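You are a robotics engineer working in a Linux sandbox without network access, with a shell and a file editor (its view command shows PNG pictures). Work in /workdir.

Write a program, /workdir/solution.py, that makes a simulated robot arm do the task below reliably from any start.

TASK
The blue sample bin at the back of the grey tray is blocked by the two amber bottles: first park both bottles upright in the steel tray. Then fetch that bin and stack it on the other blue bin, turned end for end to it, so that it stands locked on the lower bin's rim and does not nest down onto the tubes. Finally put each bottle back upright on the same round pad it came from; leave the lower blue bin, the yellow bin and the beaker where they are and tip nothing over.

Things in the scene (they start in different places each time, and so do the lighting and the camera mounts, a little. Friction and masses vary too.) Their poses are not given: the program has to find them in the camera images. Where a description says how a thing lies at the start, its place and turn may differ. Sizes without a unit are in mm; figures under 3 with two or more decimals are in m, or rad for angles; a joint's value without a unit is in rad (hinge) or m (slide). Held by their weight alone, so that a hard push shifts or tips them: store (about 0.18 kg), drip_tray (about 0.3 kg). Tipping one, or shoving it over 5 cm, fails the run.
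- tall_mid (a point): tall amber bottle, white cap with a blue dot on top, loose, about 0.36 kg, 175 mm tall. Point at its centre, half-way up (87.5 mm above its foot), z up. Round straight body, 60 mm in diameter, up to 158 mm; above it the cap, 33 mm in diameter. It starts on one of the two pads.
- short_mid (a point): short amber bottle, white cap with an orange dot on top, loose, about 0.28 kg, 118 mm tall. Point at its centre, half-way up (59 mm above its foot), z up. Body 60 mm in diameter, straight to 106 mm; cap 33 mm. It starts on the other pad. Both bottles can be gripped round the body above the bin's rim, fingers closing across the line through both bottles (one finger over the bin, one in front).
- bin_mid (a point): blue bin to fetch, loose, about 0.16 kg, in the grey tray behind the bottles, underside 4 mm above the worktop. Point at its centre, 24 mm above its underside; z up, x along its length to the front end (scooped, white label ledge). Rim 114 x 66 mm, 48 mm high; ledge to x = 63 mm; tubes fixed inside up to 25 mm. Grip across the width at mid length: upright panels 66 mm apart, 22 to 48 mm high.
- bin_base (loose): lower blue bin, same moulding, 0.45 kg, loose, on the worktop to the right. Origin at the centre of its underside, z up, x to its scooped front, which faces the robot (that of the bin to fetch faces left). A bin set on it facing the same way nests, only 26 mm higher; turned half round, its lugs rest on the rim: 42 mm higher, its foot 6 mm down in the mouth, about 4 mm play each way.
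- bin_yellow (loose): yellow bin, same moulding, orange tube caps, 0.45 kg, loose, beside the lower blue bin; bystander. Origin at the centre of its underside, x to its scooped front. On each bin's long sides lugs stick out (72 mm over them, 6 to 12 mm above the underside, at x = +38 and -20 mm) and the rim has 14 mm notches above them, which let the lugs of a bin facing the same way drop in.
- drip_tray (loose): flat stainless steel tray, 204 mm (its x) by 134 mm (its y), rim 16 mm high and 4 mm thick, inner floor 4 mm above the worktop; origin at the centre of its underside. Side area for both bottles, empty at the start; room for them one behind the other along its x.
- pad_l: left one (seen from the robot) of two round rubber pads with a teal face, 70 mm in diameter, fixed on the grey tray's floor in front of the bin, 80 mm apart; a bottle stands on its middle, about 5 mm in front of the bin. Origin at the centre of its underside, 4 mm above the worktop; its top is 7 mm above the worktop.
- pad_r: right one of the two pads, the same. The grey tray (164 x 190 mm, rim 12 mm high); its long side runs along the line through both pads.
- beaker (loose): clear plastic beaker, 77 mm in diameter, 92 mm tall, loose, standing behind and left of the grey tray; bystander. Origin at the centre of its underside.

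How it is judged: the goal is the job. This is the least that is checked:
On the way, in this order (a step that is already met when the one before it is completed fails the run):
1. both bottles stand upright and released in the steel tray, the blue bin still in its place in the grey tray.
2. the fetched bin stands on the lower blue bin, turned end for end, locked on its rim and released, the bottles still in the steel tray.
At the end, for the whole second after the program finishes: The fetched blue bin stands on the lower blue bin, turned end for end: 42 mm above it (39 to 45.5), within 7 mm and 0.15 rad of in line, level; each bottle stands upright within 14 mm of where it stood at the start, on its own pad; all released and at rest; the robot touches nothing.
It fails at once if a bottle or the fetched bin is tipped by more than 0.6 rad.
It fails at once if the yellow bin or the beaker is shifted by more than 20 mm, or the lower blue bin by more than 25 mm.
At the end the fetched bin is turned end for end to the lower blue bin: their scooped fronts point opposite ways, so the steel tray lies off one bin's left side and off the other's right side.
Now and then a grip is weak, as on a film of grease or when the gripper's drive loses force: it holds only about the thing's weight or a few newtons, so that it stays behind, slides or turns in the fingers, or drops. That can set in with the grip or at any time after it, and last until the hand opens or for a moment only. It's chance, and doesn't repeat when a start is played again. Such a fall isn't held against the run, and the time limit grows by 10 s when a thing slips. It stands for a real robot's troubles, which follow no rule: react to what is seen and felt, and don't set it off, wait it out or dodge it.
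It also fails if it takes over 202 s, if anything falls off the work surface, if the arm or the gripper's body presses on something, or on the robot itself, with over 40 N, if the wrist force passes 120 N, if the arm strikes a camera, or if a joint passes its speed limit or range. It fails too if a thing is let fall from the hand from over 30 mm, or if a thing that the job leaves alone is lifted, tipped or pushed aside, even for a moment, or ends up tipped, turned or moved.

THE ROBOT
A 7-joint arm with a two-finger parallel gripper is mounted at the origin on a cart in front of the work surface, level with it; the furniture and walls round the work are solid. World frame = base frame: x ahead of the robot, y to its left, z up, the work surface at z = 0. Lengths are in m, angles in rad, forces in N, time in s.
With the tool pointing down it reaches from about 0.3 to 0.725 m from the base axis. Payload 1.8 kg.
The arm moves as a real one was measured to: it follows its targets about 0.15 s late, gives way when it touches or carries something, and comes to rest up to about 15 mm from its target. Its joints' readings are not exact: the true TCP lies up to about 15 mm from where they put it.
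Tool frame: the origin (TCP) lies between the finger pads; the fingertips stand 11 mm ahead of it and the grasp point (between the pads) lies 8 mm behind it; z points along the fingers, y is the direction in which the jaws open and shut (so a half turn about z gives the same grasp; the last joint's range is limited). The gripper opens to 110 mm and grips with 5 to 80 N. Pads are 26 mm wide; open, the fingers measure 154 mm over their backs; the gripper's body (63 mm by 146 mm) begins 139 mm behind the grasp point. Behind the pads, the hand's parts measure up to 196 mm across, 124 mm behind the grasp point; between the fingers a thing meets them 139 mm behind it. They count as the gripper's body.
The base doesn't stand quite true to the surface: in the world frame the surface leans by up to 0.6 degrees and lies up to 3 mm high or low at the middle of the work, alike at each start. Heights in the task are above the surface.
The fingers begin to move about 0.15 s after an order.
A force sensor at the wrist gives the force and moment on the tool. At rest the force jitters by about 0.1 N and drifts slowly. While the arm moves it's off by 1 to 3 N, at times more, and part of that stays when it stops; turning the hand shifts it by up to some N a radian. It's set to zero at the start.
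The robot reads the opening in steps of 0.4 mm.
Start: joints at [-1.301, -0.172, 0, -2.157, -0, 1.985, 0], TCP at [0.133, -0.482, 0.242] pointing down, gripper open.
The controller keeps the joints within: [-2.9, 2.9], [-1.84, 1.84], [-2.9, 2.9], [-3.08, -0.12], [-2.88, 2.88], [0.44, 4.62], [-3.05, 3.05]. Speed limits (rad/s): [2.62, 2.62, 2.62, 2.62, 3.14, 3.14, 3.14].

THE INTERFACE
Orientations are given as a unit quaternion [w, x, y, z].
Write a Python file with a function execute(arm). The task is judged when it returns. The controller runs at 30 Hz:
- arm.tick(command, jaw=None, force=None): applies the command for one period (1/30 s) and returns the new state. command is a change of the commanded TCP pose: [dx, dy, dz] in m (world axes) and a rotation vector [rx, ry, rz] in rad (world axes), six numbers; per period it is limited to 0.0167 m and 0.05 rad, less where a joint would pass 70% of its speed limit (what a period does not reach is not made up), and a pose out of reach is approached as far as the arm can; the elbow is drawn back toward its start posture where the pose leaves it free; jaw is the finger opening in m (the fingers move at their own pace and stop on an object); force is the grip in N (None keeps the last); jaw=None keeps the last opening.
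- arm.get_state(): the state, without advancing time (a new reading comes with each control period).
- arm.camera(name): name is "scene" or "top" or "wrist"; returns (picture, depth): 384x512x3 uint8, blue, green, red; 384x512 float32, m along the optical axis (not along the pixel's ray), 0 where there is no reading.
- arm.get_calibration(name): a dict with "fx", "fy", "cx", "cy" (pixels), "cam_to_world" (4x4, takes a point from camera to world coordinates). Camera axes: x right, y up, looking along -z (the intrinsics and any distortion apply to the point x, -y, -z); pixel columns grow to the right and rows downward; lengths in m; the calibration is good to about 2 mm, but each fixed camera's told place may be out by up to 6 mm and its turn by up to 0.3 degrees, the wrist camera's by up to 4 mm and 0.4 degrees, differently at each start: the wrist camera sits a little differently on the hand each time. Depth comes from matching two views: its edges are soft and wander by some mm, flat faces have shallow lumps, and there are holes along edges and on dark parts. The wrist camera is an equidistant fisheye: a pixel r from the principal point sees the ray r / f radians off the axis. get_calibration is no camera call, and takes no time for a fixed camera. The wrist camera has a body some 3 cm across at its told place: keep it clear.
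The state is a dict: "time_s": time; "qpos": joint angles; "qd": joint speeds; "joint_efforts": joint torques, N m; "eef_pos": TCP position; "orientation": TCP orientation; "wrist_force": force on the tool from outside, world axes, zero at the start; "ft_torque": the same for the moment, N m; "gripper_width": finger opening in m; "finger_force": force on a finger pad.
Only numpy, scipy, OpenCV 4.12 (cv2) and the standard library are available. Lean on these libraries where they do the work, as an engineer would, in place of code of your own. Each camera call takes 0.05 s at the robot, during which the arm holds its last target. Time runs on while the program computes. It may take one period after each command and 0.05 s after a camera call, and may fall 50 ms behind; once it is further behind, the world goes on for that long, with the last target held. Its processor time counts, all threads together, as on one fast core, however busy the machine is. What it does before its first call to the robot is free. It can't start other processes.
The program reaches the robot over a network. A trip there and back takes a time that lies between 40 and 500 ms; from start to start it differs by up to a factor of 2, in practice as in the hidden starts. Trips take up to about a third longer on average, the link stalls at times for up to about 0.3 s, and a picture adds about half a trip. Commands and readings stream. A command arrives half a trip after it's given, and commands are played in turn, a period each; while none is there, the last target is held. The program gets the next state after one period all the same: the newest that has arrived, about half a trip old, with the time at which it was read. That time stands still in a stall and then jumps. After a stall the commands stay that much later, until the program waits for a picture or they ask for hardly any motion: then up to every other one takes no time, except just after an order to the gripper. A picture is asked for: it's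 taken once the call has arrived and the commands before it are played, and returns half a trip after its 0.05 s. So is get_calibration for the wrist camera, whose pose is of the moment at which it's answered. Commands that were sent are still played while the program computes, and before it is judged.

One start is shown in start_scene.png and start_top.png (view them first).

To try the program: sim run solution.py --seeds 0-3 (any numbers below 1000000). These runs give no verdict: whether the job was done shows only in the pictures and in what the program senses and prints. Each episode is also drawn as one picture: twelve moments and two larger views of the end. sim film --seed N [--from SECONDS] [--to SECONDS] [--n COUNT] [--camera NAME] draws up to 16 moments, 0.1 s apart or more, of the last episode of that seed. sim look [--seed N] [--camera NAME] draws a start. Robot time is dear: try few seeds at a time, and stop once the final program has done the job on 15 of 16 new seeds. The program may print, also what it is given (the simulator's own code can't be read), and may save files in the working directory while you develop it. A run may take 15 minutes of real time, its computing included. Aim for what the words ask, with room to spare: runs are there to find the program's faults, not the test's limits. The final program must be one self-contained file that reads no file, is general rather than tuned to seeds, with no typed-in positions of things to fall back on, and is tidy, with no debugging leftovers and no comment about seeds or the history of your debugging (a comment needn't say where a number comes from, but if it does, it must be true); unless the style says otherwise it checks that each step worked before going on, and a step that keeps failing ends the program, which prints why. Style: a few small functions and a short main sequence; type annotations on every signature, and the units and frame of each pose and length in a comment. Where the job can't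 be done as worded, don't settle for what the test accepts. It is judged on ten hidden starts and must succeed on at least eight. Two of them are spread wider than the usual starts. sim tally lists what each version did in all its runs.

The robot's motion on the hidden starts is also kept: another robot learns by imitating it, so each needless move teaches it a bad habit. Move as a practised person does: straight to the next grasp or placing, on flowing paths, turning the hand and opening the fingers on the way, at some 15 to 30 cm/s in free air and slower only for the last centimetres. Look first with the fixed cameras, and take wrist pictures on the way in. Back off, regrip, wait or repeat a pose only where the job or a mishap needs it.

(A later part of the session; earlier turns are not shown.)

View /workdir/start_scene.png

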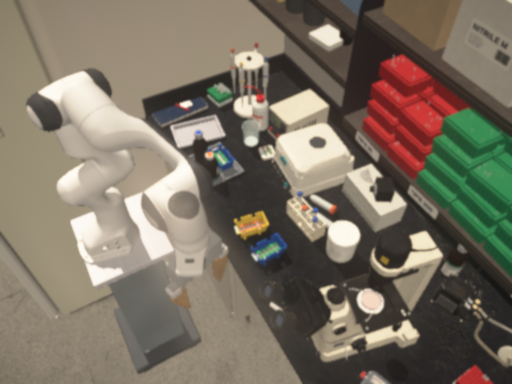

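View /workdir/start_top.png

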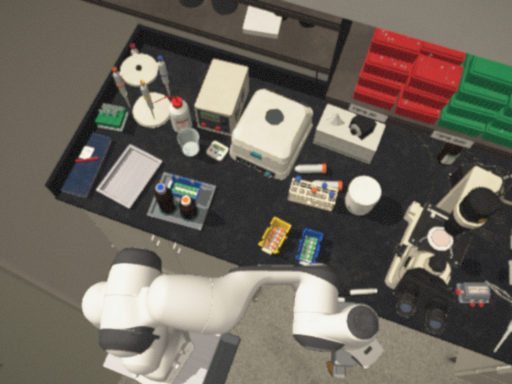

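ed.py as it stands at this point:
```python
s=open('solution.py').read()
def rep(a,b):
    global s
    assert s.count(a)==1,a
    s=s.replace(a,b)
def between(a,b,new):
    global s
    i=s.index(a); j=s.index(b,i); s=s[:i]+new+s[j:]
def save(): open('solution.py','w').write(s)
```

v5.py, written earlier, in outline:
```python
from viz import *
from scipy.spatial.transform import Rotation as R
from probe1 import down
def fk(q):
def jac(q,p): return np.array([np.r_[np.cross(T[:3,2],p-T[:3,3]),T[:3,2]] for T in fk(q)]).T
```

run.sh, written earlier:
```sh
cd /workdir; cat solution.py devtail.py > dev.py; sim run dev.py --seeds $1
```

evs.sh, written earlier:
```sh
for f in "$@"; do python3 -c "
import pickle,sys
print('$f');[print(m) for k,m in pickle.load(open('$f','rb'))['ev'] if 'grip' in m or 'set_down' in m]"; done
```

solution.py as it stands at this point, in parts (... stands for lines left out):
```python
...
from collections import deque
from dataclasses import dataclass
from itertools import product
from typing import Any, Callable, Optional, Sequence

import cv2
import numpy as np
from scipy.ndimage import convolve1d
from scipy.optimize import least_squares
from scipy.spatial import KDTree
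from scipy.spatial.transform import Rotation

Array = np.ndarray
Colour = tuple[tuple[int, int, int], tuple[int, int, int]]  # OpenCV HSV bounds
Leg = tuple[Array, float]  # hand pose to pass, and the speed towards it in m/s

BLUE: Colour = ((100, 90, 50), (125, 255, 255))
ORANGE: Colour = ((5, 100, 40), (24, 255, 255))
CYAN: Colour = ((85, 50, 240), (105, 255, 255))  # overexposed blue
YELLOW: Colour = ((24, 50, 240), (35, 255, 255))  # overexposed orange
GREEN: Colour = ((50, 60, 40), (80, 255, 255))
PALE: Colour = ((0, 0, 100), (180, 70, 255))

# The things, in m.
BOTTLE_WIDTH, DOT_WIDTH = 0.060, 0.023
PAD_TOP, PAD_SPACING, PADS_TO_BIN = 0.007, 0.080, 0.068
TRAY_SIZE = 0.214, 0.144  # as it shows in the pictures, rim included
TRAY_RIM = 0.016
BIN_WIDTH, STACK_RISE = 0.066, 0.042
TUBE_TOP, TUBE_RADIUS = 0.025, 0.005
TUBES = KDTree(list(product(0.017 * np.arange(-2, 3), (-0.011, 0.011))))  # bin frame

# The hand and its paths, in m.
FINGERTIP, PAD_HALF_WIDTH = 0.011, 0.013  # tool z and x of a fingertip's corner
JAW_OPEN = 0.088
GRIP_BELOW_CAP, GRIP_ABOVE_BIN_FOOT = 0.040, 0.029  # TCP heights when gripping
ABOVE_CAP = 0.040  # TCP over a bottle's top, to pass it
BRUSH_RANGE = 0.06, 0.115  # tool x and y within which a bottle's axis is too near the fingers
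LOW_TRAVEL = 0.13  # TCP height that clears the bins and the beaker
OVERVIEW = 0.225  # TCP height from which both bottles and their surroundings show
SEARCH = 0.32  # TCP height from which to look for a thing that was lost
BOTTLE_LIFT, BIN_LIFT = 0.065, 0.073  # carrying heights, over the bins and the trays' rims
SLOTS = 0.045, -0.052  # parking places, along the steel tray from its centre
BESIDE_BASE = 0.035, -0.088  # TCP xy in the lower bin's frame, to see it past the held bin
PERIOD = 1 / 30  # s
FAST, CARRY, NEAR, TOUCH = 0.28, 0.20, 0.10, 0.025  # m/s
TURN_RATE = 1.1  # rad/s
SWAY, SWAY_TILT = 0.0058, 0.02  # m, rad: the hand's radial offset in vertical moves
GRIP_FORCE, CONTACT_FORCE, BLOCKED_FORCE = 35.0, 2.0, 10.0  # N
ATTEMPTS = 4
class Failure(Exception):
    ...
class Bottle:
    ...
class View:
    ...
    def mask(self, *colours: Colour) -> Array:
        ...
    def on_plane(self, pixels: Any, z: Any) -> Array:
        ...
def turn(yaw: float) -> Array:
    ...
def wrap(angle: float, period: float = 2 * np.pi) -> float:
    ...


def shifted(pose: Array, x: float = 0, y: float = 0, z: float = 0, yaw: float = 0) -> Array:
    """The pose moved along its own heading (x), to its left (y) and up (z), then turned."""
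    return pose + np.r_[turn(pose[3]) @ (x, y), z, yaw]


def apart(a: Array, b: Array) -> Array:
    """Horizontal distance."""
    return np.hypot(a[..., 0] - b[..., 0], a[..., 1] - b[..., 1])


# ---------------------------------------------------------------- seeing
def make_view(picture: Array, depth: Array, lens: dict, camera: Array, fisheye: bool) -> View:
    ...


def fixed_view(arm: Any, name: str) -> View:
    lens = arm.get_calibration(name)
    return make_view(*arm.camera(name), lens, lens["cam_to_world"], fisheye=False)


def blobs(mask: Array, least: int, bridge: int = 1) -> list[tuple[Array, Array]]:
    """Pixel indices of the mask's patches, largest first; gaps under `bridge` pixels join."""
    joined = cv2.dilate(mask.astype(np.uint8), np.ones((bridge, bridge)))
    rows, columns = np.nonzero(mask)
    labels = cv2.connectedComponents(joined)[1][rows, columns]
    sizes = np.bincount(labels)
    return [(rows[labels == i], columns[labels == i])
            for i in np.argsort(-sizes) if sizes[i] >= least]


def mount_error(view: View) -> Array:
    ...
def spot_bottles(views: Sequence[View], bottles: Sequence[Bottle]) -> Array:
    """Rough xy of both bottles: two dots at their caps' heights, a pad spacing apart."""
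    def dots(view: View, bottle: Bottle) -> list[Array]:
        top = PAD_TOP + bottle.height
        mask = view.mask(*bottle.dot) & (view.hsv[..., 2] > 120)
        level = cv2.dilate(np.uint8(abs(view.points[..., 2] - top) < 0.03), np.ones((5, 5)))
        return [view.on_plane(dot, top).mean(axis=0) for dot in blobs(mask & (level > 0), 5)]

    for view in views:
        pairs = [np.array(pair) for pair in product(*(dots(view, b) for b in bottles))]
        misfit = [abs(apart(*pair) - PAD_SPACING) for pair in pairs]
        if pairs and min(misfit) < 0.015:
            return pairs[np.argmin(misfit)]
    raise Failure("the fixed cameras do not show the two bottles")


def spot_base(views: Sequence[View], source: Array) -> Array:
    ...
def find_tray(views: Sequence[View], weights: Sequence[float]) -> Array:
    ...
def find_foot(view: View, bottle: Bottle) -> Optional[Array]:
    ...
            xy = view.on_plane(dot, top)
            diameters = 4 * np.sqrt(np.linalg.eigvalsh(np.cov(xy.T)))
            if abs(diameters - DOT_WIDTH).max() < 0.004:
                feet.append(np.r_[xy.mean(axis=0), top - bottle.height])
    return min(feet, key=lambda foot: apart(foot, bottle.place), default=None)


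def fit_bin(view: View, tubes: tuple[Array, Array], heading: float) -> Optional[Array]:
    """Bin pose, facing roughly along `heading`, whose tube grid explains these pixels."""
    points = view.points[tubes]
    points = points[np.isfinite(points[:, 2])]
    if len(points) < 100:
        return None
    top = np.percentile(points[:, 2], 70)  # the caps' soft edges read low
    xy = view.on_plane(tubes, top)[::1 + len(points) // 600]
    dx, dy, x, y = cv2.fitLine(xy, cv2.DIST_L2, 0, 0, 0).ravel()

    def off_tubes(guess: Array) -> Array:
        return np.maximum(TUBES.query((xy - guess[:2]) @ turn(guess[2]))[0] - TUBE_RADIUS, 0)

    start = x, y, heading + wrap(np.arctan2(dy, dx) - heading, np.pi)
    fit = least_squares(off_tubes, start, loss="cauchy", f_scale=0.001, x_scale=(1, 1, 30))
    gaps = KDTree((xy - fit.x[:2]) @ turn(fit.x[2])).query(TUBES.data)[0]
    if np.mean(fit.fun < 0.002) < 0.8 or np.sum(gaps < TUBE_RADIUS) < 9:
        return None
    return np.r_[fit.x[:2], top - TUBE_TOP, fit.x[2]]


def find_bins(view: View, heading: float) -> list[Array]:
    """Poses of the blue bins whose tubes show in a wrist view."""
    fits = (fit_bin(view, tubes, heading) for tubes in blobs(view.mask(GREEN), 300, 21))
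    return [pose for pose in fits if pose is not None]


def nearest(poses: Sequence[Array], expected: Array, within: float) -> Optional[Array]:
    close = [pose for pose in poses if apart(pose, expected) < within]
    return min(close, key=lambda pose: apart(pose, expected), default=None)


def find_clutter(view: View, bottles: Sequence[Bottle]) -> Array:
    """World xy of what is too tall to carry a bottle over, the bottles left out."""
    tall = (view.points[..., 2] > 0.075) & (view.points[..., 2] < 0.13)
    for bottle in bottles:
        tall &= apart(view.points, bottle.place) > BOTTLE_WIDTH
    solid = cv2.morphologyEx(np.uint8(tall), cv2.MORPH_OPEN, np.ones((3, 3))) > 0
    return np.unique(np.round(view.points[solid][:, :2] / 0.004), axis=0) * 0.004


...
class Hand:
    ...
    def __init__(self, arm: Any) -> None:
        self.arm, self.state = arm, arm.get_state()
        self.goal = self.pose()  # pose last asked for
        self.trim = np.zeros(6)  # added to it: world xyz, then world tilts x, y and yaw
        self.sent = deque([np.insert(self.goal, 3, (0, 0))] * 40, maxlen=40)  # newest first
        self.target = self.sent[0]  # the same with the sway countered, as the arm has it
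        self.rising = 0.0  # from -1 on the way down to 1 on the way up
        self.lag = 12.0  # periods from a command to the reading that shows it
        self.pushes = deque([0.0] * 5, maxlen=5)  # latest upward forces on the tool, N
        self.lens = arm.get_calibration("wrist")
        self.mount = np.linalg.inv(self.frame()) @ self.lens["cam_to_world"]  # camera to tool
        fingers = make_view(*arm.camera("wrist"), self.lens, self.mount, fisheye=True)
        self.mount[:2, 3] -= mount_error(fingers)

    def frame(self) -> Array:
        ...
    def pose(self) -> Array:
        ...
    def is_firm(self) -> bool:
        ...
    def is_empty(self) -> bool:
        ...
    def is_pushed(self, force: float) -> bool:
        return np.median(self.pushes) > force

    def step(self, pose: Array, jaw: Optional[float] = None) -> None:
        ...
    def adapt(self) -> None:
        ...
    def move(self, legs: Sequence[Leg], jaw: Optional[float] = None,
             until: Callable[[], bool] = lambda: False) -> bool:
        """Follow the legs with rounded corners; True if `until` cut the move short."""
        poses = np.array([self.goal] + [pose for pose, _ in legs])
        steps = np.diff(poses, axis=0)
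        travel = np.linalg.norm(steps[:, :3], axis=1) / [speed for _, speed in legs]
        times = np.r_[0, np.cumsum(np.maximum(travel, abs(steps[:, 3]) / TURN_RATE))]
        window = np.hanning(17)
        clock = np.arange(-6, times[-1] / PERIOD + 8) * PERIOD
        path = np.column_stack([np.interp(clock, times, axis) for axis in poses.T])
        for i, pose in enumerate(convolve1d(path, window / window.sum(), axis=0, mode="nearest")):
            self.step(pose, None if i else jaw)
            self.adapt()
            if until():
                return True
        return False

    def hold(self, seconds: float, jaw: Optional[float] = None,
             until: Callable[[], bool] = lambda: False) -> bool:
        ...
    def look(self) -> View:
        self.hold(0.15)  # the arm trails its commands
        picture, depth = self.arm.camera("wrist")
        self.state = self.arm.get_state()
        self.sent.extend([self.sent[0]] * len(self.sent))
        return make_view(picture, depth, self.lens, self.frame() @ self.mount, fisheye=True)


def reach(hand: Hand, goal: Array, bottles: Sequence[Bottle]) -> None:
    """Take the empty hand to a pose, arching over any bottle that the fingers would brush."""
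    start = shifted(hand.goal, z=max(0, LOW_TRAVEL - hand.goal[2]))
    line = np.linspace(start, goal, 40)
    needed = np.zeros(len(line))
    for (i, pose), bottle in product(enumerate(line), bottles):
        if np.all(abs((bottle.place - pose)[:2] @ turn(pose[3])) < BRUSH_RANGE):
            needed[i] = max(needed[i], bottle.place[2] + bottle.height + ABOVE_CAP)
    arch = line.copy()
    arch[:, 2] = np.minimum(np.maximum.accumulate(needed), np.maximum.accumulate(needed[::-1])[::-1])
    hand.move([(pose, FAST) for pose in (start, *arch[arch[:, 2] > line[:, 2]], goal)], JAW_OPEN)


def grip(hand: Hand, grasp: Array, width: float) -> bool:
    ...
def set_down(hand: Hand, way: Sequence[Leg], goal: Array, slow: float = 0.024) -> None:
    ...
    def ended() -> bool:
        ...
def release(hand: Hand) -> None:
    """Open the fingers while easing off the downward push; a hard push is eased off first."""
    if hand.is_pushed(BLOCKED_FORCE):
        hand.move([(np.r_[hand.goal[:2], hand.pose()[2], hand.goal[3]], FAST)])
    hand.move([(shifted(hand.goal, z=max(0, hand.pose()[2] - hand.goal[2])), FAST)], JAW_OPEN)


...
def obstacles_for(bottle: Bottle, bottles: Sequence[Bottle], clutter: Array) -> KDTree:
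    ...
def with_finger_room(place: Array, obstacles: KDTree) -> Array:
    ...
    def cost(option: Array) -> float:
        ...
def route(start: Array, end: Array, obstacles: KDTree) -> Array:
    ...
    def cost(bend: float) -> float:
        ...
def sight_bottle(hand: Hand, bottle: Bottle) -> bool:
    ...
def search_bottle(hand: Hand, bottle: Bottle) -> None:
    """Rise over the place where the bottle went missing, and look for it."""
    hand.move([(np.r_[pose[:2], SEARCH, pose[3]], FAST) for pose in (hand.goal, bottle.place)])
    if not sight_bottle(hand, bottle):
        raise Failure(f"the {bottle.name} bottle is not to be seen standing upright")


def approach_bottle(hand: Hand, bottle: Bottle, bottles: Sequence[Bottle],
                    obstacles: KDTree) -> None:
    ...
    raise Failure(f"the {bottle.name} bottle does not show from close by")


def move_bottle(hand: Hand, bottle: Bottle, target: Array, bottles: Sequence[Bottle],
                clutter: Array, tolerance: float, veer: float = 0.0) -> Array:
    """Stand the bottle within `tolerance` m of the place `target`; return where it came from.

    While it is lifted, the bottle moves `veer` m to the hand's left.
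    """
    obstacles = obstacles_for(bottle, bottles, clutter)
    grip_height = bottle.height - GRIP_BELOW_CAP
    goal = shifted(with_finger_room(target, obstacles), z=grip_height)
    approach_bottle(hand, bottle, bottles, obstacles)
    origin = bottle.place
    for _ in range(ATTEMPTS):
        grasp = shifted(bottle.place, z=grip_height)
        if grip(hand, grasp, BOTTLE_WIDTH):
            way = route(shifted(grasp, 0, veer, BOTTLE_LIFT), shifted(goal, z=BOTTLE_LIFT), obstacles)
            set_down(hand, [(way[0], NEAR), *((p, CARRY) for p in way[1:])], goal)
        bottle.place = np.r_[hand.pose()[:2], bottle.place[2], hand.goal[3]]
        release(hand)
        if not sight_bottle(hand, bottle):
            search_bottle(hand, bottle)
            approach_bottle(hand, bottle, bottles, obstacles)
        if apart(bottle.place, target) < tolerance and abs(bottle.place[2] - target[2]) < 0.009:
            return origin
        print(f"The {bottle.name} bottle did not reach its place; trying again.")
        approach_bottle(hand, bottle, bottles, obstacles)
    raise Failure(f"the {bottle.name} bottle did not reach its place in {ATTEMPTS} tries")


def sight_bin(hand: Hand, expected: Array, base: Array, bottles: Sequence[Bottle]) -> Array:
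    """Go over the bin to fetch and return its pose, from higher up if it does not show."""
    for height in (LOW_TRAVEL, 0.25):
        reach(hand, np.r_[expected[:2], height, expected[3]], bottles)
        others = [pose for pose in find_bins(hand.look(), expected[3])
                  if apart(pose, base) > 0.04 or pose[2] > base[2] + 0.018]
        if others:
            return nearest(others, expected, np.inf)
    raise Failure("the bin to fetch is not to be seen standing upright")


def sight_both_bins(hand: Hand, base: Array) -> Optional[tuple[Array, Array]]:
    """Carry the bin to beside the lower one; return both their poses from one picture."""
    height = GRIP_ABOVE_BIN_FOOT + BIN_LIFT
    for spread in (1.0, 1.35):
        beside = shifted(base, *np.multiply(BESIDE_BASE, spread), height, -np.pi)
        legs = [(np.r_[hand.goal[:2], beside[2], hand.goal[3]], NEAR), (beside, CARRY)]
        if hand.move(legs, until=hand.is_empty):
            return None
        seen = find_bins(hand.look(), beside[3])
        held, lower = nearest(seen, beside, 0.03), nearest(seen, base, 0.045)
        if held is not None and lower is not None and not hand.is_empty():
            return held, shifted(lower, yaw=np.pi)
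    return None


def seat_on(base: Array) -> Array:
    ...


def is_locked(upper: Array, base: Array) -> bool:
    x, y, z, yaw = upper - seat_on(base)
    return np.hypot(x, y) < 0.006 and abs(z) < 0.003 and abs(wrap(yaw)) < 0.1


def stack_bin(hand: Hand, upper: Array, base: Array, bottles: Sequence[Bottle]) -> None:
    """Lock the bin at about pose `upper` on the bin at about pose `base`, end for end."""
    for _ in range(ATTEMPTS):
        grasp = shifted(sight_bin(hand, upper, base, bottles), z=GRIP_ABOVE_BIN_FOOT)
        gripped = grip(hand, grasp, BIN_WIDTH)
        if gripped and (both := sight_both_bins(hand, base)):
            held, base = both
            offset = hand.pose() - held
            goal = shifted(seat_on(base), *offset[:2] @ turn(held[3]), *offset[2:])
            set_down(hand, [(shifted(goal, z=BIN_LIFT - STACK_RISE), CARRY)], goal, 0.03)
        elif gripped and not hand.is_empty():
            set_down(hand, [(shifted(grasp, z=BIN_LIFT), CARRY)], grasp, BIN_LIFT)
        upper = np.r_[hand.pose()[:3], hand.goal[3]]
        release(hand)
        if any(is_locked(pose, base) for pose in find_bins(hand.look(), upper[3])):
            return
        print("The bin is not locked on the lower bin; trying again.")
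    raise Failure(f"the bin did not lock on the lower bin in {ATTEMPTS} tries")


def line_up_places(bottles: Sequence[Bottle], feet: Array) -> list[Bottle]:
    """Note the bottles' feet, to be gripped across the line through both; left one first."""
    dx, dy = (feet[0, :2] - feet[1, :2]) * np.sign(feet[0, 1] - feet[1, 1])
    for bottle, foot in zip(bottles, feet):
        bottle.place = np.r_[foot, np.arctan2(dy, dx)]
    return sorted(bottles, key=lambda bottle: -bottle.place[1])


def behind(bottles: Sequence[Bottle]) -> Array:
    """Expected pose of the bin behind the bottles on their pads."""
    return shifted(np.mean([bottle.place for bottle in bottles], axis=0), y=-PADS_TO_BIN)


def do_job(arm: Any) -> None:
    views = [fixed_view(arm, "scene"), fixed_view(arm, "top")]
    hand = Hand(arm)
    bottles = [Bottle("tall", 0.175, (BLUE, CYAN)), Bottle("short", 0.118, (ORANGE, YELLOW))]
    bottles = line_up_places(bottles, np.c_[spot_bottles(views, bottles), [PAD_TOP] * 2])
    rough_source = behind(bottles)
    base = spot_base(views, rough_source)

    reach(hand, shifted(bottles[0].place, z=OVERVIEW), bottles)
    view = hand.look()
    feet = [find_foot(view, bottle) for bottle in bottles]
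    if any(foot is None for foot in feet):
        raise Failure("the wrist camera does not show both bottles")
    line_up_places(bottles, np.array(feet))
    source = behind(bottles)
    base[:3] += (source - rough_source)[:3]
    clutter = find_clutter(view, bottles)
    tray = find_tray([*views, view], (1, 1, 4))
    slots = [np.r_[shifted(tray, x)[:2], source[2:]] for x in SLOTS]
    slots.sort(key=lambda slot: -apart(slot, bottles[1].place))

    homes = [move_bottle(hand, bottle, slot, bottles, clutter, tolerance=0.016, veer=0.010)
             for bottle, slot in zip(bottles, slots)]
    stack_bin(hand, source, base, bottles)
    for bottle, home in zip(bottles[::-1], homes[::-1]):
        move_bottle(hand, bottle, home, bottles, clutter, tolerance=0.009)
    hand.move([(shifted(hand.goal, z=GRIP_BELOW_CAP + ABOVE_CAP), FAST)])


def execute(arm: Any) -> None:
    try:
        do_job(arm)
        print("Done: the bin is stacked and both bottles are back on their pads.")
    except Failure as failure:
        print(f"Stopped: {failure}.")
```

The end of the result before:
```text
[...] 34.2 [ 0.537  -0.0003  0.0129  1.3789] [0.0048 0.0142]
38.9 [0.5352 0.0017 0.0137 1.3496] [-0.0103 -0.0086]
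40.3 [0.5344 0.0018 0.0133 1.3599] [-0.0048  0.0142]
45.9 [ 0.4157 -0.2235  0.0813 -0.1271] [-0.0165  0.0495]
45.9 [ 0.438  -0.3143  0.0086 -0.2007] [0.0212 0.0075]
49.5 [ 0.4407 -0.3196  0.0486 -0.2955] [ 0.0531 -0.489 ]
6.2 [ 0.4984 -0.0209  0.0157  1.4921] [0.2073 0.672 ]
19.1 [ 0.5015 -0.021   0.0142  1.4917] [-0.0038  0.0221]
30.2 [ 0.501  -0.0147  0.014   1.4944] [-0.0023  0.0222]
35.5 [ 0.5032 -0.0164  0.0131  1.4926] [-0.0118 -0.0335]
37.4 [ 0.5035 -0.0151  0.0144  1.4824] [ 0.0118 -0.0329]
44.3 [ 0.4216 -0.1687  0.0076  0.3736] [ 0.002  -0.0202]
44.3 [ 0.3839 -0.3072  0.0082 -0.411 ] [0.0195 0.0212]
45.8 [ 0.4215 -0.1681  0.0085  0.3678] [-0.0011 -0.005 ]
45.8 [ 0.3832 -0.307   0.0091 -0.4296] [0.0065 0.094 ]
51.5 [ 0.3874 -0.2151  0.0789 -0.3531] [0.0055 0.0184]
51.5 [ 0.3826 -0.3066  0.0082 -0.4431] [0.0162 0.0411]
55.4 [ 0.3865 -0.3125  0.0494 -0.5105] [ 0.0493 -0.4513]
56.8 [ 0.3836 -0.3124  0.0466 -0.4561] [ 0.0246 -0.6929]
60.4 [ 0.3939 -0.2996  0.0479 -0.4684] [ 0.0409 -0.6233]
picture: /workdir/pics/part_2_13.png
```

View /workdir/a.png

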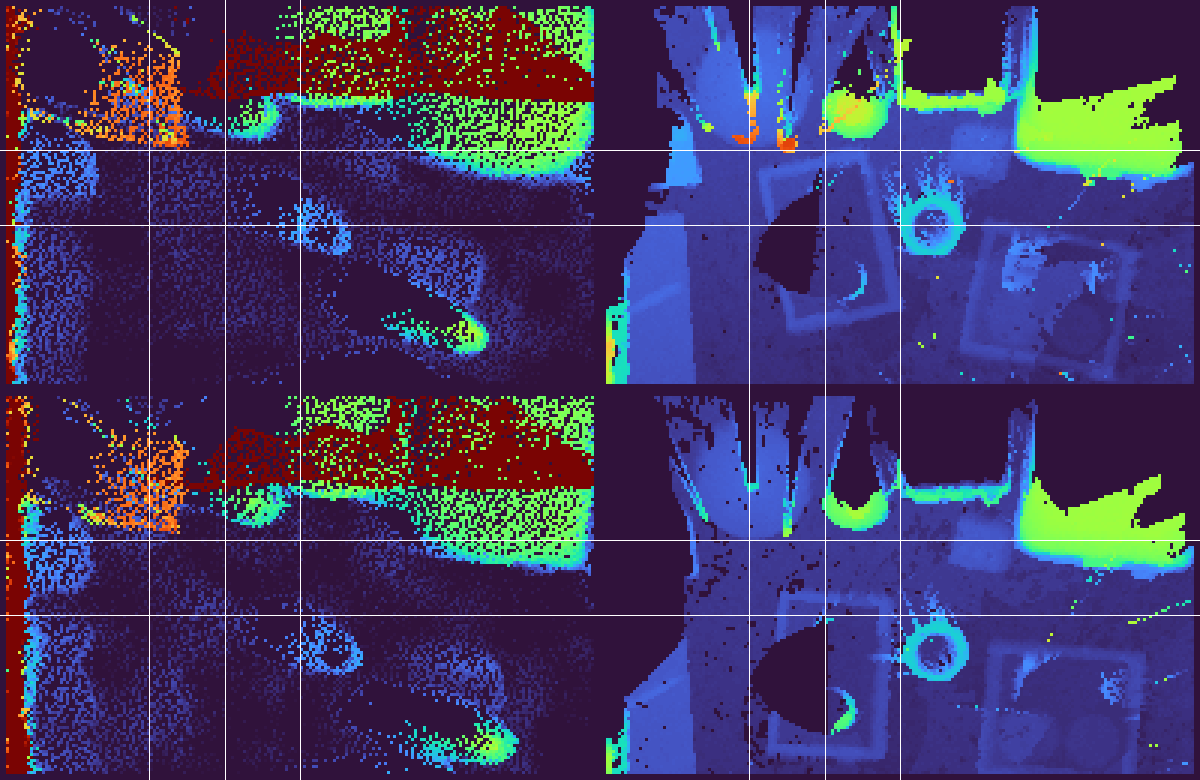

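```bash
cd /workdir; python3 - <<'E'
from ed import *
rep("from scipy.ndimage import convolve1d","from scipy import ndimage")
rep("enumerate(convolve1d(path, window / window.sum(), axis=0, mode=\"nearest\")):","enumerate(path):")
rep("        for i, pose in enumerate(path):","        path = ndimage.convolve1d(path, window / window.sum(), axis=0, mode=\"nearest\")\n        for i, pose in enumerate(path):")
between("def fit_bin(","def nearest(",'''def fit_bin(view: View, tubes: Pixels, heading: float, level: bool) -> Optional[Array]:
    """Pose of the bin, facing roughly along `heading`, whose tube caps these pixels show."""
    heights = view.points[tubes][:, 2]
    if np.isfinite(heights).sum() < 100:
        return None
    top = np.nanpercentile(heights, 70)  # the caps' soft edges read low
    stride = 1 + len(heights) // 600
    xy, heights = view.on_plane(tubes, top)[::stride], np.nan_to_num(heights[::stride], nan=top)
    dx, dy, x, y = cv2.fitLine(xy, cv2.DIST_L2, 0, 0, 0).ravel()

    def to_tubes(guess: Array) -> tuple[Array, Array]:
        return TUBES.query((xy - guess[:2]) @ turn(guess[2]))

    start = x, y, heading + wrap(np.arctan2(dy, dx) - heading, np.pi)
    fit = least_squares(lambda guess: np.maximum(to_tubes(guess)[0] - TUBE_RADIUS, 0), start,
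                        loss="cauchy", f_scale=0.001, x_scale=(1, 1, 30))
    tube = to_tubes(fit.x)[1]
    seen = np.unique(tube[fit.fun == 0])
    if np.mean(fit.fun < 0.002) < 0.8 or len(seen) < TUBES.n - 1:
        return None
    if level and np.std(ndimage.median(heights, tube, seen)) > 0.0025:
        return None
    return np.r_[fit.x[:2], top - TUBE_TOP, fit.x[2]]


def find_bins(view: View, heading: float, level: bool = True) -> list[Array]:
    """Poses of the blue bins in a wrist view; with `level`, tilted ones are left out."""
    fits = (fit_bin(view, tubes, heading, level) for tubes in blobs(view.mask(GREEN), 300, 21))
    return [pose for pose in fits if pose is not None]


''')
rep("Leg = tuple","Pixels = tuple[Array, Array]  # rows and columns\nLeg = tuple")
rep("-> list[tuple[Array, Array]]:","-> list[Pixels]:")
rep("find_bins(hand.look(), expected[3])","find_bins(hand.look(), expected[3], level=False)")
between("def find_clutter(","    solid =",'''def find_clutter(view: View, low: float, high: float, bottles: Sequence[Bottle],
                 beyond: float) -> Array:
    """World xy of what shows between two heights, more than `beyond` from the bottles."""
    tall = (view.points[..., 2] > low) & (view.points[..., 2] < high)
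    for bottle in bottles:
        tall &= apart(view.points, bottle.place) > beyond
''')
between("def stack_bin(","def line_up_places(",'''def seat_bin(hand: Hand, base: Array) -> Optional[Array]:
    """Lower the held bin into the mouth of the one at about pose `base`, keeping hold of it.

    Returns the lower bin's measured pose, or None if the foot did not go in.
    """
    for _ in range(ATTEMPTS):
        both = sight_both_bins(hand, base)
        if both is None:
            return None
        held, base = both
        offset = hand.pose() - held
        goal = shifted(seat_on(base), *offset[:2] @ turn(held[3]), *offset[2:])
        set_down(hand, [(shifted(goal, z=BIN_LIFT - STACK_RISE), CARRY)], goal, slow=0.03)
        if hand.is_empty() or hand.pose()[2] - goal[2] < 0.4 * FOOT_DEPTH:
            return None if hand.is_empty() else base
        print("The bin's foot caught on the rim; lining it up again.")
    return None


def stack_bin(hand: Hand, upper: Array, base: Array, bottles: Sequence[Bottle]) -> None:
    """Lock the bin at about pose `upper` on the bin at about pose `base`, end for end."""
    for _ in range(ATTEMPTS):
        grasp = shifted(sight_bin(hand, upper, base, bottles), z=GRIP_ABOVE_BIN_FOOT)
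        if grip(hand, grasp, BIN_WIDTH):
            measured = seat_bin(hand, base)
            if measured is not None:
                base = measured
            elif not hand.is_empty():  # put it back, to grip it afresh
                above = shifted(grasp, z=BIN_LIFT)
                way = [(at_height(hand.goal, above[2]), NEAR), (above, CARRY)]
                set_down(hand, way, grasp, slow=BIN_LIFT)
        upper = np.r_[hand.pose()[:3], hand.goal[3]]
        release(hand)
        if any(is_locked(pose, base) for pose in find_bins(hand.look(), upper[3])):
            return
        print("The bin is not locked on the lower bin; trying again.")
    raise Failure(f"the bin did not lock on the lower bin in {ATTEMPTS} tries")


''')
rep("""        if hand.is_empty() or hand.pose()[2] - goal[2] < 0.4 * FOOT_DEPTH:
            return None if hand.is_empty() else base
""","""        if hand.is_empty():
            return None
        if hand.pose()[2] - goal[2] < 0.4 * FOOT_DEPTH:
            return base
""")
rep("BIN_WIDTH, STACK_RISE = 0.066, 0.042","BIN_WIDTH, STACK_RISE, FOOT_DEPTH = 0.066, 0.042, 0.006")
rep("abs(z) < 0.003 and","abs(z) < 0.0035 and")
rep("def apart(",'''def at_height(pose: Array, z: float) -> Array:
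    return np.r_[pose[:2], z, pose[3]]


def apart(''')
rep("np.r_[hand.goal[:2], hand.pose()[2], hand.goal[3]]","at_height(hand.goal, hand.pose()[2])")
rep("np.r_[pose[:2], SEARCH, pose[3]]","at_height(pose, SEARCH)")
rep("np.r_[expected[:2], height, expected[3]]","at_height(expected, height)")
rep("np.r_[hand.goal[:2], beside[2], hand.goal[3]]","at_height(hand.goal, beside[2])")
rep("shifted(hand.goal, z=max(0, LOW_TRAVEL - hand.goal[2]))","at_height(hand.goal, max(hand.goal[2], LOW_TRAVEL))")
rep("shifted(hand.goal, z=max(0, hand.pose()[2] - hand.goal[2]))","at_height(hand.goal, max(hand.goal[2], hand.pose()[2]))")
between("def do_job(","def execute(",'''def measure_bottles(view: View, bottles: Sequence[Bottle]) -> None:
    """Refine both bottles' places from a wrist view."""
    feet = [find_foot(view, bottle) for bottle in bottles]
    if any(foot is None for foot in feet):
        raise Failure("the wrist camera does not show both bottles")
    note_places(bottles, np.array(feet))


def parking_places(tray: Array, right: Bottle) -> list[Array]:
    """Two places in the steel tray, the one farther from the right bottle first."""
    places = [np.r_[shifted(tray, x)[:2], right.place[2:]] for x in SLOTS]
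    return sorted(places, key=lambda place: -apart(place, right.place))


def do_job(arm: Any) -> None:
    scene, top = fixed_view(arm, "scene"), fixed_view(arm, "top")
    hand = Hand(arm)
    bottles = [Bottle("tall", 0.175, (BLUE, CYAN)), Bottle("short", 0.118, (ORANGE, YELLOW))]
    note_places(bottles, spot_bottles([scene, top], bottles))
    left, right = sorted(bottles, key=lambda bottle: -bottle.place[1])
    rough_upper = behind(bottles)
    base = spot_base([scene, top], rough_upper)

    reach(hand, shifted(left.place, z=OVERVIEW), bottles)
    wrist = hand.look()
    measure_bottles(wrist, bottles)
    upper = behind(bottles)
    base[:3] += (upper - rough_upper)[:3]  # the fixed cameras' offset from the joint readings
    slots = parking_places(find_tray([scene, top, wrist], (1, 1, 4)), right)
    clutter = np.vstack([find_clutter(wrist, 0.075, 0.13, bottles, 0.06),  # in a bottle's way
                         find_clutter(scene, 0.23, 0.35, bottles, 0.2)])  # in the hand's way

    homes = [move_bottle(hand, bottle, slot, bottles, clutter, tolerance=0.016, veer=0.010)
             for bottle, slot in zip((left, right), slots)]
    stack_bin(hand, upper, base, bottles)
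    for bottle, home in zip((right, left), homes[::-1]):
        move_bottle(hand, bottle, home, bottles, clutter, tolerance=0.009)
    hand.move([(shifted(hand.goal, z=GRIP_BELOW_CAP + ABOVE_CAP), FAST)])


''')
rep("def line_up_places(bottles: Sequence[Bottle], feet: Array) -> list[Bottle]:","def note_places(bottles: Sequence[Bottle], feet: Array) -> None:")
rep("through both; left one first.","through both.")
rep("    return sorted(bottles, key=lambda bottle: -bottle.place[1])\n","")
rep("Rough xy of both bottles: two","Rough positions of both feet: two")
rep("return pairs[np.argmin(misfit)]","return np.c_[pairs[np.argmin(misfit)], (PAD_TOP, PAD_TOP)]")
rep("the bottle moves `veer` m to the hand's left.","the bottle moves `veer` m to the hand's left: on a pad, off the bin.")
save()
E
sed -i "s/^FAULTS=.*/FAULTS={}/" fault.py; cat solution.py devtail.py fault.py > devf.py; sim run devf.py --seeds 13; bash evs.sh data/r_24246.pkl
```

```text
seed 13: ran (66.19 s, 0.26 s of it while the program computed)
  peaks (forces smoothed over 0.04 s; joint_speed as a share of its limit): {'wrist_N': 10.55, 'joint_speed': 0.34}
  printed:
    14.7 move_bottle  short off [2.  2.5 0.7 0. ]
    25.5 move_bottle  tall off [  -1.2    6.2   -0.8 -277.5]
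    inject misalignment
    The bin's foot caught on the rim; lining it up again.
    42.1 is_locked True [ 1.2 -0.2 -1.6 -5.1]
    53.3 move_bottle  tall off [-2.6 -0.4 -0.6  0. ]
    63.6 move_bottle  short off [ 1.5  1.4 -0.1  0. ]
    Done: the bin is stacked and both bottles are back on their pads.
    /workdir/data/r_24246.pkl
seed 13 drawn, picture: /workdir/pics/film_33_13.png
1 run
data/r_24246.pkl
9.0 grip True err [ 0.4 -0.1  0.5  5.9] F [ 1.2 -0.3  0.5] w 0.0577 ff 35
13.4 set_down None err [1.6 0.6 1.5 4.9] F [-0.5 -0.7  4.1] w 0.0577 ff 35
19.7 grip True err [ 1.1 -2.2  1.   3. ] F [-0.2 -0.1  1.4] w 0.0573 ff 35
24.2 set_down None err [0.7 2.5 0.9 1.5] F [-1.2 -0.4  4.6] w 0.0573 ff 35
30.4 grip True err [1.2 0.1 0.4 0.4] F [ 1.  -0.5 -0.3] w 0.0640 ff 35
36.1 set_down None err [-0.7 -1.1  4.5 -3.3] F [-0.9  0.4  4.8] w 0.0636 ff 35
40.8 set_down None err [ 0.7  0.1 -1.7 -2.6] F [-0.   0.5  3.4] w 0.0636 ff 35
47.6 grip True err [ 1.3 -0.2  0.3  1.6] F [ 3.1 -1.  -1.9] w 0.0566 ff 35
52.0 set_down None err [0.1 0.3 2.4 0.4] F [-0.4  0.6  3.1] w 0.0566 ff 35
58.2 grip True err [-1.4 -2.2  0.4 -0.6] F [ 0.6 -0.3  1.2] w 0.0570 ff 35
62.4 set_down None err [ 0.9 -0.6  3.3  1. ] F [ 0.3 -0.1  3.6] w 0.0570 ff 35
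```

```bash
cd /workdir; python3 - <<'E'
from ed import *
rep("        self.lens = arm","        self.tare = 0.0  # upward force read with the hand free and at rest, N\n        self.lens = arm")
rep("np.median(self.pushes) > force","np.median(self.pushes) - self.tare > force")
rep("        self.sent.extend(","        if not self.is_firm():\n            self.tare = np.clip(self.state[\"wrist_force\"][2], -3, 3)\n        self.sent.extend(")
rep("""    arch = line.copy()
    arch[:, 2] = np.minimum(np.maximum.accumulate(needed), np.maximum.accumulate(needed[::-1])[::-1])
""","""    climb, descent = np.maximum.accumulate(needed), np.maximum.accumulate(needed[::-1])[::-1]
    arch = np.c_[line[:, :2], np.minimum(climb, descent), line[:, 3]]
""")
save()
E
awk 'length>100' solution.py; rm data/r_*; bash run.sh 20-23 | grep -v drawn; cat > t7.py <<'E'
import solution as S
from v5 import *
from scipy.ndimage import median_filter
for f in sorted(glob.glob('data/r_*')):
    d=pickle.load(open(f,'rb')); L=d['log']; st=[l[3] for l in L]; F=median_filter([s['wrist_force'][2] for s in st],5); P=np.array([s['eef_pos'] for s in st]); h=np.array([s['finger_force']>10 for s in st])
    e=np.flatnonzero(np.diff(h.astype(int))).reshape(-1,2); o=[]
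    for a,b in e:
        m=np.arange(a,b); m=m[(P[m,2]>P[b,2]+.006)&(P[m,2]>P[a,2]+.006)]; o.append(F[m].max().round(1))
    print(f,'max Fz aloft',*o,'empty',F[~h].max().round(1))
    for n,im,dep,s,k in d['pics'][3:]:
        v=S.make_view(im,dep,d['cal'][n],pose(s)@d['mount'],True)
        if s['eef_pos'][2]<.12 and s['eef_pos'][1]<0:
            om=S.ndimage.median
            def mm(*a): r=om(*a); print('   level sd mm',round(np.std(r)*1e3,2),len(r)); return r
            S.ndimage.median=mm; S.find_bins(v,0); S.ndimage.median=om
        if s['eef_pos'][1]>.2 and s['time_s']>35:
            t=S.find_tray([v],[1]); B=[S.Bottle('t',.175,(S.BLUE,S.CYAN),t),S.Bottle('s',.118,(S.ORANGE,S.YELLOW),t)]
            print('   in tray',[((x[:2]-t[:2])@S.turn(t[3])*1e3).round() for x in (S.find_foot(v,b) for b in B) if x is not None and S.apart(x,t)<.1])
E
python3 t7.py
```

```bash
cd /workdir; sed -n '1,60p;262,520p' solution.py
```

```text
    return KDTree(np.vstack([clutter, *(b.place[:2] + outline for b in bottles if b is not bottle)]))
            way = route(shifted(grasp, 0, veer, BOTTLE_LIFT), shifted(goal, z=BOTTLE_LIFT), obstacles)
seed 20: ran (60.08 s, 0.29 s of it while the program computed)
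  peaks (forces smoothed over 0.04 s; joint_speed as a share of its limit): {'wrist_N': 9.63, 'joint_speed': 0.34}
  printed:
    13.7 move_bottle  tall off [0.3 5.3 0.  0. ]
    24.6 move_bottle  short off [   1.1    2.    -2.4 -614.3]
    36.5 is_locked True [ 1.  -0.8  0.4 -1.9]
    47.6 move_bottle  short off [-0.4  1.  -0.3  0. ]
    57.8 move_bottle  tall off [-2.3  1.5 -0.3  0. ]
    Done: the bin is stacked and both bottles are back on their pads.
    /workdir/data/r_61856.pkl
seed 21: ran (63.43 s, 0.28 s of it while the program computed)
  peaks (forces smoothed over 0.04 s; joint_speed as a share of its limit): {'wrist_N': 7.86, 'joint_speed': 0.26}
  printed:
    14.9 move_bottle  tall off [-2.3  7.4 -4.   0. ]
    25.7 move_bottle  short off [ -1.1   3.9  -3.  544.1]
    38.4 is_locked True [  1.2  -1.1  -0.7 -10.3]
    50.2 move_bottle  short off [ 0.   1.2 -3.   0. ]
    60.9 move_bottle  tall off [-0.3 -4.4 -1.   0. ]
    Done: the bin is stacked and both bottles are back on their pads.
    /workdir/data/r_36481.pkl
seed 22: ran (2.84 s)
  peaks (forces smoothed over 0.04 s; joint_speed as a share of its limit): {'wrist_N': 0.13, 'joint_speed': 0.0}
  printed:
    Stopped: the fixed cameras do not show the lower blue bin.
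    /workdir/data/r_02562.pkl
seed 23: ran (59.85 s, 0.28 s of it while the program computed)
  peaks (forces smoothed over 0.04 s; joint_speed as a share of its limit): {'wrist_N': 11.26, 'joint_speed': 0.37}
  printed:
    14.5 move_bottle  short off [2.6 1.9 0.  0. ]
    24.7 move_bottle  tall off [  -0.6    3.3   -1.5 -270.5]
    36.3 is_locked True [ 0.5 -2.4 -1.1  2.2]
    47.4 move_bottle  tall off [-2.4  2.3 -0.5  0. ]
    57.4 move_bottle  short off [ 0.5  2.2 -1.6  0. ]
    Done: the bin is stacked and both bottles are back on their pads.
    /workdir/data/r_93261.pkl
4 run
Traceback (most recent call last):
  File "/workdir/t7.py", line 9, in <module>
    print(f,'max Fz aloft',*o,'empty',F[~h].max().round(1))
                                        ^^
TypeError: ufunc 'invert' not supported for the input types, and the inputs could not be safely coerced to any supported types according to the casting rule ''safe''
```

```text
"""Park two bottles, stack the blue bin end for end on its twin, put the bottles back.

Units are m, rad, N and s. Unless a comment says otherwise, positions are in the world
frame as the joint readings give it. A "pose" is [x, y, z, yaw]: for the hand, its TCP and
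the heading of the tool's x axis (fingers down); for a bin or the steel tray, the centre of
its underside and the heading of its x axis; for a bottle's place, the centre of its foot
and the hand's yaw there.
"""
from collections import deque
from dataclasses import dataclass
from itertools import product
from typing import Any, Callable, Optional, Sequence

import cv2
import numpy as np
from scipy import ndimage
from scipy.optimize import least_squares
from scipy.spatial import KDTree
from scipy.spatial.transform import Rotation

Array = np.ndarray
Colour = tuple[tuple[int, int, int], tuple[int, int, int]]  # OpenCV HSV bounds
Pixels = tuple[Array, Array]  # rows and columns
Leg = tuple[Array, float]  # hand pose to pass, and the speed towards it in m/s

BLUE: Colour = ((100, 90, 50), (125, 255, 255))
ORANGE: Colour = ((5, 100, 40), (24, 255, 255))
CYAN: Colour = ((85, 50, 240), (105, 255, 255))  # overexposed blue
YELLOW: Colour = ((24, 50, 240), (35, 255, 255))  # overexposed orange
GREEN: Colour = ((50, 60, 40), (80, 255, 255))
PALE: Colour = ((0, 0, 100), (180, 70, 255))

# The things, in m.
BOTTLE_WIDTH, DOT_WIDTH = 0.060, 0.023
PAD_TOP, PAD_SPACING, PADS_TO_BIN = 0.007, 0.080, 0.068
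TRAY_SIZE = 0.214, 0.144  # as it shows in the pictures, rim included
TRAY_RIM = 0.016
BIN_WIDTH, STACK_RISE, FOOT_DEPTH = 0.066, 0.042, 0.006
TUBE_TOP, TUBE_RADIUS = 0.025, 0.005
TUBES = KDTree(list(product(0.017 * np.arange(-2, 3), (-0.011, 0.011))))  # bin frame

# The hand and its paths, in m.
FINGERTIP, PAD_HALF_WIDTH = 0.011, 0.013  # tool z and x of a fingertip's corner
JAW_OPEN = 0.088
GRIP_BELOW_CAP, GRIP_ABOVE_BIN_FOOT = 0.040, 0.029  # TCP heights when gripping
ABOVE_CAP = 0.040  # TCP over a bottle's top, to pass it
BRUSH_RANGE = 0.06, 0.115  # tool x and y within which a bottle's axis is too near the fingers
LOW_TRAVEL = 0.13  # TCP height that clears the bins and the beaker
OVERVIEW = 0.225  # TCP height from which both bottles and their surroundings show
SEARCH = 0.32  # TCP height from which to look for a thing that was lost
BOTTLE_LIFT, BIN_LIFT = 0.065, 0.073  # carrying heights, over the bins and the trays' rims
SLOTS = 0.045, -0.052  # parking places, along the steel tray from its centre
BESIDE_BASE = 0.035, -0.088  # TCP xy in the lower bin's frame, to see it past the held bin

PERIOD = 1 / 30  # s
FAST, CARRY, NEAR, TOUCH = 0.28, 0.20, 0.10, 0.025  # m/s
TURN_RATE = 1.1  # rad/s
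SWAY, SWAY_TILT = 0.0058, 0.02  # m, rad: the hand's radial offset in vertical moves
GRIP_FORCE, CONTACT_FORCE, BLOCKED_FORCE = 35.0, 2.0, 10.0  # N
ATTEMPTS = 4
                 beyond: float) -> Array:
    """World xy of what shows between two heights, more than `beyond` from the bottles."""
    tall = (view.points[..., 2] > low) & (view.points[..., 2] < high)
    for bottle in bottles:
        tall &= apart(view.points, bottle.place) > beyond
    solid = cv2.morphologyEx(np.uint8(tall), cv2.MORPH_OPEN, np.ones((3, 3))) > 0
    return np.unique(np.round(view.points[solid][:, :2] / 0.004), axis=0) * 0.004


# ---------------------------------------------------------------- moving

class Hand:
    """Streams smooth paths to the arm and trims away its offset from the target."""

    def __init__(self, arm: Any) -> None:
        self.arm, self.state = arm, arm.get_state()
        self.goal = self.pose()  # pose last asked for
        self.trim = np.zeros(6)  # added to it: world xyz, then world tilts x, y and yaw
        self.sent = deque([np.insert(self.goal, 3, (0, 0))] * 40, maxlen=40)  # newest first
        self.target = self.sent[0]  # the same with the sway countered, as the arm has it
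        self.rising = 0.0  # from -1 on the way down to 1 on the way up
        self.lag = 12.0  # periods from a command to the reading that shows it
        self.pushes = deque([0.0] * 5, maxlen=5)  # latest upward forces on the tool, N
        self.tare = 0.0  # upward force read with the hand free and at rest, N
        self.lens = arm.get_calibration("wrist")
        self.mount = np.linalg.inv(self.frame()) @ self.lens["cam_to_world"]  # camera to tool
        fingers = make_view(*arm.camera("wrist"), self.lens, self.mount, fisheye=True)
        self.mount[:2, 3] -= mount_error(fingers)

    def frame(self) -> Array:
        """Tool to world (4x4), as last read."""
        frame = np.eye(4)
        frame[:3, :3] = Rotation.from_quat(self.state["orientation"], scalar_first=True).as_matrix()
        frame[:3, 3] = self.state["eef_pos"]
        return frame

    def pose(self) -> Array:
        frame = self.frame()
        return np.r_[frame[:3, 3], np.arctan2(frame[1, 0], frame[0, 0])]

    def is_firm(self) -> bool:
        return self.state["finger_force"] > GRIP_FORCE / 3

    def is_empty(self) -> bool:
        return self.state["gripper_width"] < 0.02

    def is_pushed(self, force: float) -> bool:
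        return np.median(self.pushes) - self.tare > force

    def step(self, pose: Array, jaw: Optional[float] = None) -> None:
        """Command a pose for one period, countering the hand's sway: outward as it rises."""
        self.rising *= np.exp(-apart(pose, self.goal) / 0.03)
        self.rising = np.clip(self.rising + (pose[2] - self.goal[2]) / 0.012, -1, 1)
        x, y = self.rising * pose[:2] / np.hypot(*pose[:2])
        self.goal = pose
        self.sent.appendleft(np.insert(pose, 3, (0, 0)) + self.trim)
        target = self.sent[0] - (SWAY * x, SWAY * y, 0, SWAY_TILT * y, -SWAY_TILT * x, 0)
        new, old = Rotation.from_euler("XYZ", [target[3:], self.target[3:]])
        command = np.r_[(target - self.target)[:3], (new * old.inv()).as_rotvec()]
        state = self.arm.tick(command, jaw, None if jaw is None else GRIP_FORCE)
        if state["time_s"] > self.state["time_s"]:
            self.pushes.append(state["wrist_force"][2])
        self.state, self.target = state, target

    def adapt(self) -> None:
        """Learn the lag while moving fast, and the sideways and angular offset while slow."""
        sent, lag = np.array(self.sent), round(np.clip(self.lag, 5, len(self.sent) - 6))
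        angles = Rotation.from_matrix(self.frame()[:3, :3] * (1, -1, -1)).as_euler("XYZ")
        offsets = wrap(sent - np.r_[self.state["eef_pos"], angles])
        rates = (sent[lag - 5] - sent[lag + 5]) / (10 * PERIOD)
        if np.hypot(*rates[:2]) > 0.12:
            self.lag += 0.1 * (np.linalg.norm(offsets[:, :3], axis=1).argmin() - self.lag)
            self.trim *= 0.95
        elif np.hypot(*rates[:2]) < 0.025 and abs(rates[5]) < 0.2:
            self.trim += 0.12 * (offsets[lag] * (1, 1, 0, 1, 1, 1) - self.trim)

    def move(self, legs: Sequence[Leg], jaw: Optional[float] = None,
             until: Callable[[], bool] = lambda: False) -> bool:
        """Follow the legs with rounded corners; True if `until` cut the move short."""
        poses = np.array([self.goal] + [pose for pose, _ in legs])
        steps = np.diff(poses, axis=0)
        travel = np.linalg.norm(steps[:, :3], axis=1) / [speed for _, speed in legs]
        times = np.r_[0, np.cumsum(np.maximum(travel, abs(steps[:, 3]) / TURN_RATE))]
        window = np.hanning(17)
        clock = np.arange(-6, times[-1] / PERIOD + 8) * PERIOD
        path = np.column_stack([np.interp(clock, times, axis) for axis in poses.T])
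        path = ndimage.convolve1d(path, window / window.sum(), axis=0, mode="nearest")
        for i, pose in enumerate(path):
            self.step(pose, None if i else jaw)
            self.adapt()
            if until():
                return True
        return False

    def hold(self, seconds: float, jaw: Optional[float] = None,
             until: Callable[[], bool] = lambda: False) -> bool:
        for i in range(round(seconds / PERIOD)):
            self.step(self.goal, None if i else jaw)
            if until():
                return True
        return False

    def look(self) -> View:
        self.hold(0.15)  # the arm trails its commands
        picture, depth = self.arm.camera("wrist")
        self.state = self.arm.get_state()
        if not self.is_firm():
            self.tare = np.clip(self.state["wrist_force"][2], -3, 3)
        self.sent.extend([self.sent[0]] * len(self.sent))
        return make_view(picture, depth, self.lens, self.frame() @ self.mount, fisheye=True)


def reach(hand: Hand, goal: Array, bottles: Sequence[Bottle]) -> None:
    """Take the empty hand to a pose, arching over any bottle that the fingers would brush."""
    start = at_height(hand.goal, max(hand.goal[2], LOW_TRAVEL))
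    line = np.linspace(start, goal, 40)
    needed = np.zeros(len(line))
    for (i, pose), bottle in product(enumerate(line), bottles):
        if np.all(abs((bottle.place - pose)[:2] @ turn(pose[3])) < BRUSH_RANGE):
            needed[i] = max(needed[i], bottle.place[2] + bottle.height + ABOVE_CAP)
    climb, descent = np.maximum.accumulate(needed), np.maximum.accumulate(needed[::-1])[::-1]
    arch = np.c_[line[:, :2], np.minimum(climb, descent), line[:, 3]]
    hand.move([(pose, FAST) for pose in (start, *arch[arch[:, 2] > line[:, 2]], goal)], JAW_OPEN)


def grip(hand: Hand, grasp: Array, width: float) -> bool:
    """Come down to the hand pose `grasp` and close; True if a thing this wide is held firmly."""
    centred = shifted(grasp, z=0.7 * (hand.goal[2] - grasp[2]))
    legs = [(centred, NEAR), (shifted(grasp, z=0.02), NEAR), (grasp, 1.5 * TOUCH)]
    if hand.move(legs, until=lambda: hand.is_pushed(BLOCKED_FORCE)):
        return False
    firm = hand.hold(1.5, jaw=0.0, until=hand.is_firm)
    return firm and abs(hand.state["gripper_width"] - width) < 0.006


def set_down(hand: Hand, way: Sequence[Leg], goal: Array, slow: float = 0.024) -> None:
    """Carry the load along the way, and lower it at the hand pose `goal` until it bears.

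    The last `slow` m are taken slowly. Stops at once if the load is lost.
    """
    def ended() -> bool:
        return hand.is_empty() or (apart(hand.goal, goal) < 1e-4 and hand.is_pushed(CONTACT_FORCE))

    legs = [*way, (shifted(goal, z=slow), NEAR), (shifted(goal, z=-0.006), TOUCH)]
    if not (hand.move(legs, until=ended) or hand.hold(hand.lag * PERIOD, until=ended)):
        hand.move([(shifted(goal, z=-0.025), TOUCH / 2)], until=ended)


def release(hand: Hand) -> None:
    """Open the fingers while easing off the downward push; a hard push is eased off first."""
    if hand.is_pushed(BLOCKED_FORCE):
        hand.move([(at_height(hand.goal, hand.pose()[2]), FAST)])
    hand.move([(at_height(hand.goal, max(hand.goal[2], hand.pose()[2])), FAST)], JAW_OPEN)


# ---------------------------------------------------------------- the job

def obstacles_for(bottle: Bottle, bottles: Sequence[Bottle], clutter: Array) -> KDTree:
    """World xy of the clutter and of the other bottle's outline."""
    angles = np.linspace(0, 2 * np.pi, 24)
    outline = BOTTLE_WIDTH / 2 * np.c_[np.cos(angles), np.sin(angles)]
    return KDTree(np.vstack([clutter, *(b.place[:2] + outline for b in bottles if b is not bottle)]))


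def with_finger_room(place: Array, obstacles: KDTree) -> Array:
    """A bottle's place, its yaw changed as little as leaves the open fingers clear."""
    def cost(option: Array) -> float:
        fingers = option[:2] + np.outer((-0.065, -0.045, 0.045, 0.065), turn(option[3])[:, 1])
        return max(0, 0.033 - obstacles.query(fingers)[0].min()) * 300 + abs(option[3] - place[3])

    return min((np.r_[place[:3], yaw] for yaw in (place[3], *np.arange(-0.4, 2.6, 0.1))), key=cost)


def route(start: Array, end: Array, obstacles: KDTree) -> Array:
    """Hand poses along the flattest bow that keeps a carried bottle off the obstacles."""
    line = np.linspace(start, end, 25)
    sideways = np.r_[start[1] - end[1], end[0] - start[0], 0, 0]
    bow = np.outer(np.sin(np.linspace(0, np.pi, len(line))), sideways)

    def cost(bend: float) -> float:
        room = obstacles.query((line + bend * bow)[:, :2])[0].min() - BOTTLE_WIDTH / 2
        return max(0, 0.028 - room) * 100 + abs(bend)

    return line + min(np.linspace(-0.5, 0.5, 41), key=cost) * bow


def sight_bottle(hand: Hand, bottle: Bottle) -> bool:
    """Take a wrist picture and note the bottle's place; False if it does not show upright."""
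    foot = find_foot(hand.look(), bottle)
    if foot is not None:
        bottle.place = np.r_[foot, bottle.place[3]]
    return foot is not None


def search_bottle(hand: Hand, bottle: Bottle) -> None:
    """Rise over the place where the bottle went missing, and look for it."""
    hand.move([(at_height(pose, SEARCH), FAST) for pose in (hand.goal, bottle.place)])
    if not sight_bottle(hand, bottle):
        raise Failure(f"the {bottle.name} bottle is not to be seen standing upright")


def approach_bottle(hand: Hand, bottle: Bottle, bottles: Sequence[Bottle],
                    obstacles: KDTree) -> None:
    """Unless the hand is just above the bottle, bring it to the cap and measure from there."""
    for _ in range(ATTEMPTS):
        bottle.place = with_finger_room(bottle.place, obstacles)
        at_cap = shifted(bottle.place, z=bottle.height + 0.01)
        if np.all(abs(hand.goal - at_cap) < (0.025, 0.025, 0.04, 0.2)):
            return
        reach(hand, at_cap, bottles)
        if sight_bottle(hand, bottle):
            return
        search_bottle(hand, bottle)
    raise Failure(f"the {bottle.name} bottle does not show from close by")


def move_bottle(hand: Hand, bottle: Bottle, target: Array, bottles: Sequence[Bottle],
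                clutter: Array, tolerance: float, veer: float = 0.0) -> Array:
    """Stand the bottle within `tolerance` m of the place `target`; return where it came from.

    While it is lifted, the bottle moves `veer` m to the hand's left: on a pad, off the bin.
    """
    obstacles = obstacles_for(bottle, bottles, clutter)
    grip_height = bottle.height - GRIP_BELOW_CAP
    goal = shifted(with_finger_room(target, obstacles), z=grip_height)
    approach_bottle(hand, bottle, bottles, obstacles)
    origin = bottle.place
    for _ in range(ATTEMPTS):
        grasp = shifted(bottle.place, z=grip_height)
        if grip(hand, grasp, BOTTLE_WIDTH):
            way = route(shifted(grasp, 0, veer, BOTTLE_LIFT), shifted(goal, z=BOTTLE_LIFT), obstacles)
            set_down(hand, [(way[0], NEAR), *((p, CARRY) for p in way[1:])], goal)
        bottle.place = np.r_[hand.pose()[:2], bottle.place[2], hand.goal[3]]
        release(hand)
        if not sight_bottle(hand, bottle):
            search_bottle(hand, bottle)
            approach_bottle(hand, bottle, bottles, obstacles)
        if apart(bottle.place, target) < tolerance and abs(bottle.place[2] - target[2]) < 0.009:
            return origin
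        print(f"The {bottle.name} bottle did not reach its place; trying again.")
        approach_bottle(hand, bottle, bottles, obstacles)
    raise Failure(f"the {bottle.name} bottle did not reach its place in {ATTEMPTS} tries")


def sight_bin(hand: Hand, expected: Array, base: Array, bottles: Sequence[Bottle]) -> Array:
    """Go over the bin to fetch and return its pose, from higher up if it does not show."""
    for height in (LOW_TRAVEL, 0.25):
        reach(hand, at_height(expected, height), bottles)
        others = [pose for pose in find_bins(hand.look(), expected[3], level=False)
                  if apart(pose, base) > 0.04 or pose[2] > base[2] + 0.018]
        if others:
            return nearest(others, expected, np.inf)
    raise Failure("the bin to fetch is not to be seen standing upright")


def sight_both_bins(hand: Hand, base: Array) -> Optional[tuple[Array, Array]]:
    """Carry the bin to beside the lower one; return both their poses from one picture."""
    height = GRIP_ABOVE_BIN_FOOT + BIN_LIFT
    for spread in (1.0, 1.35):
```

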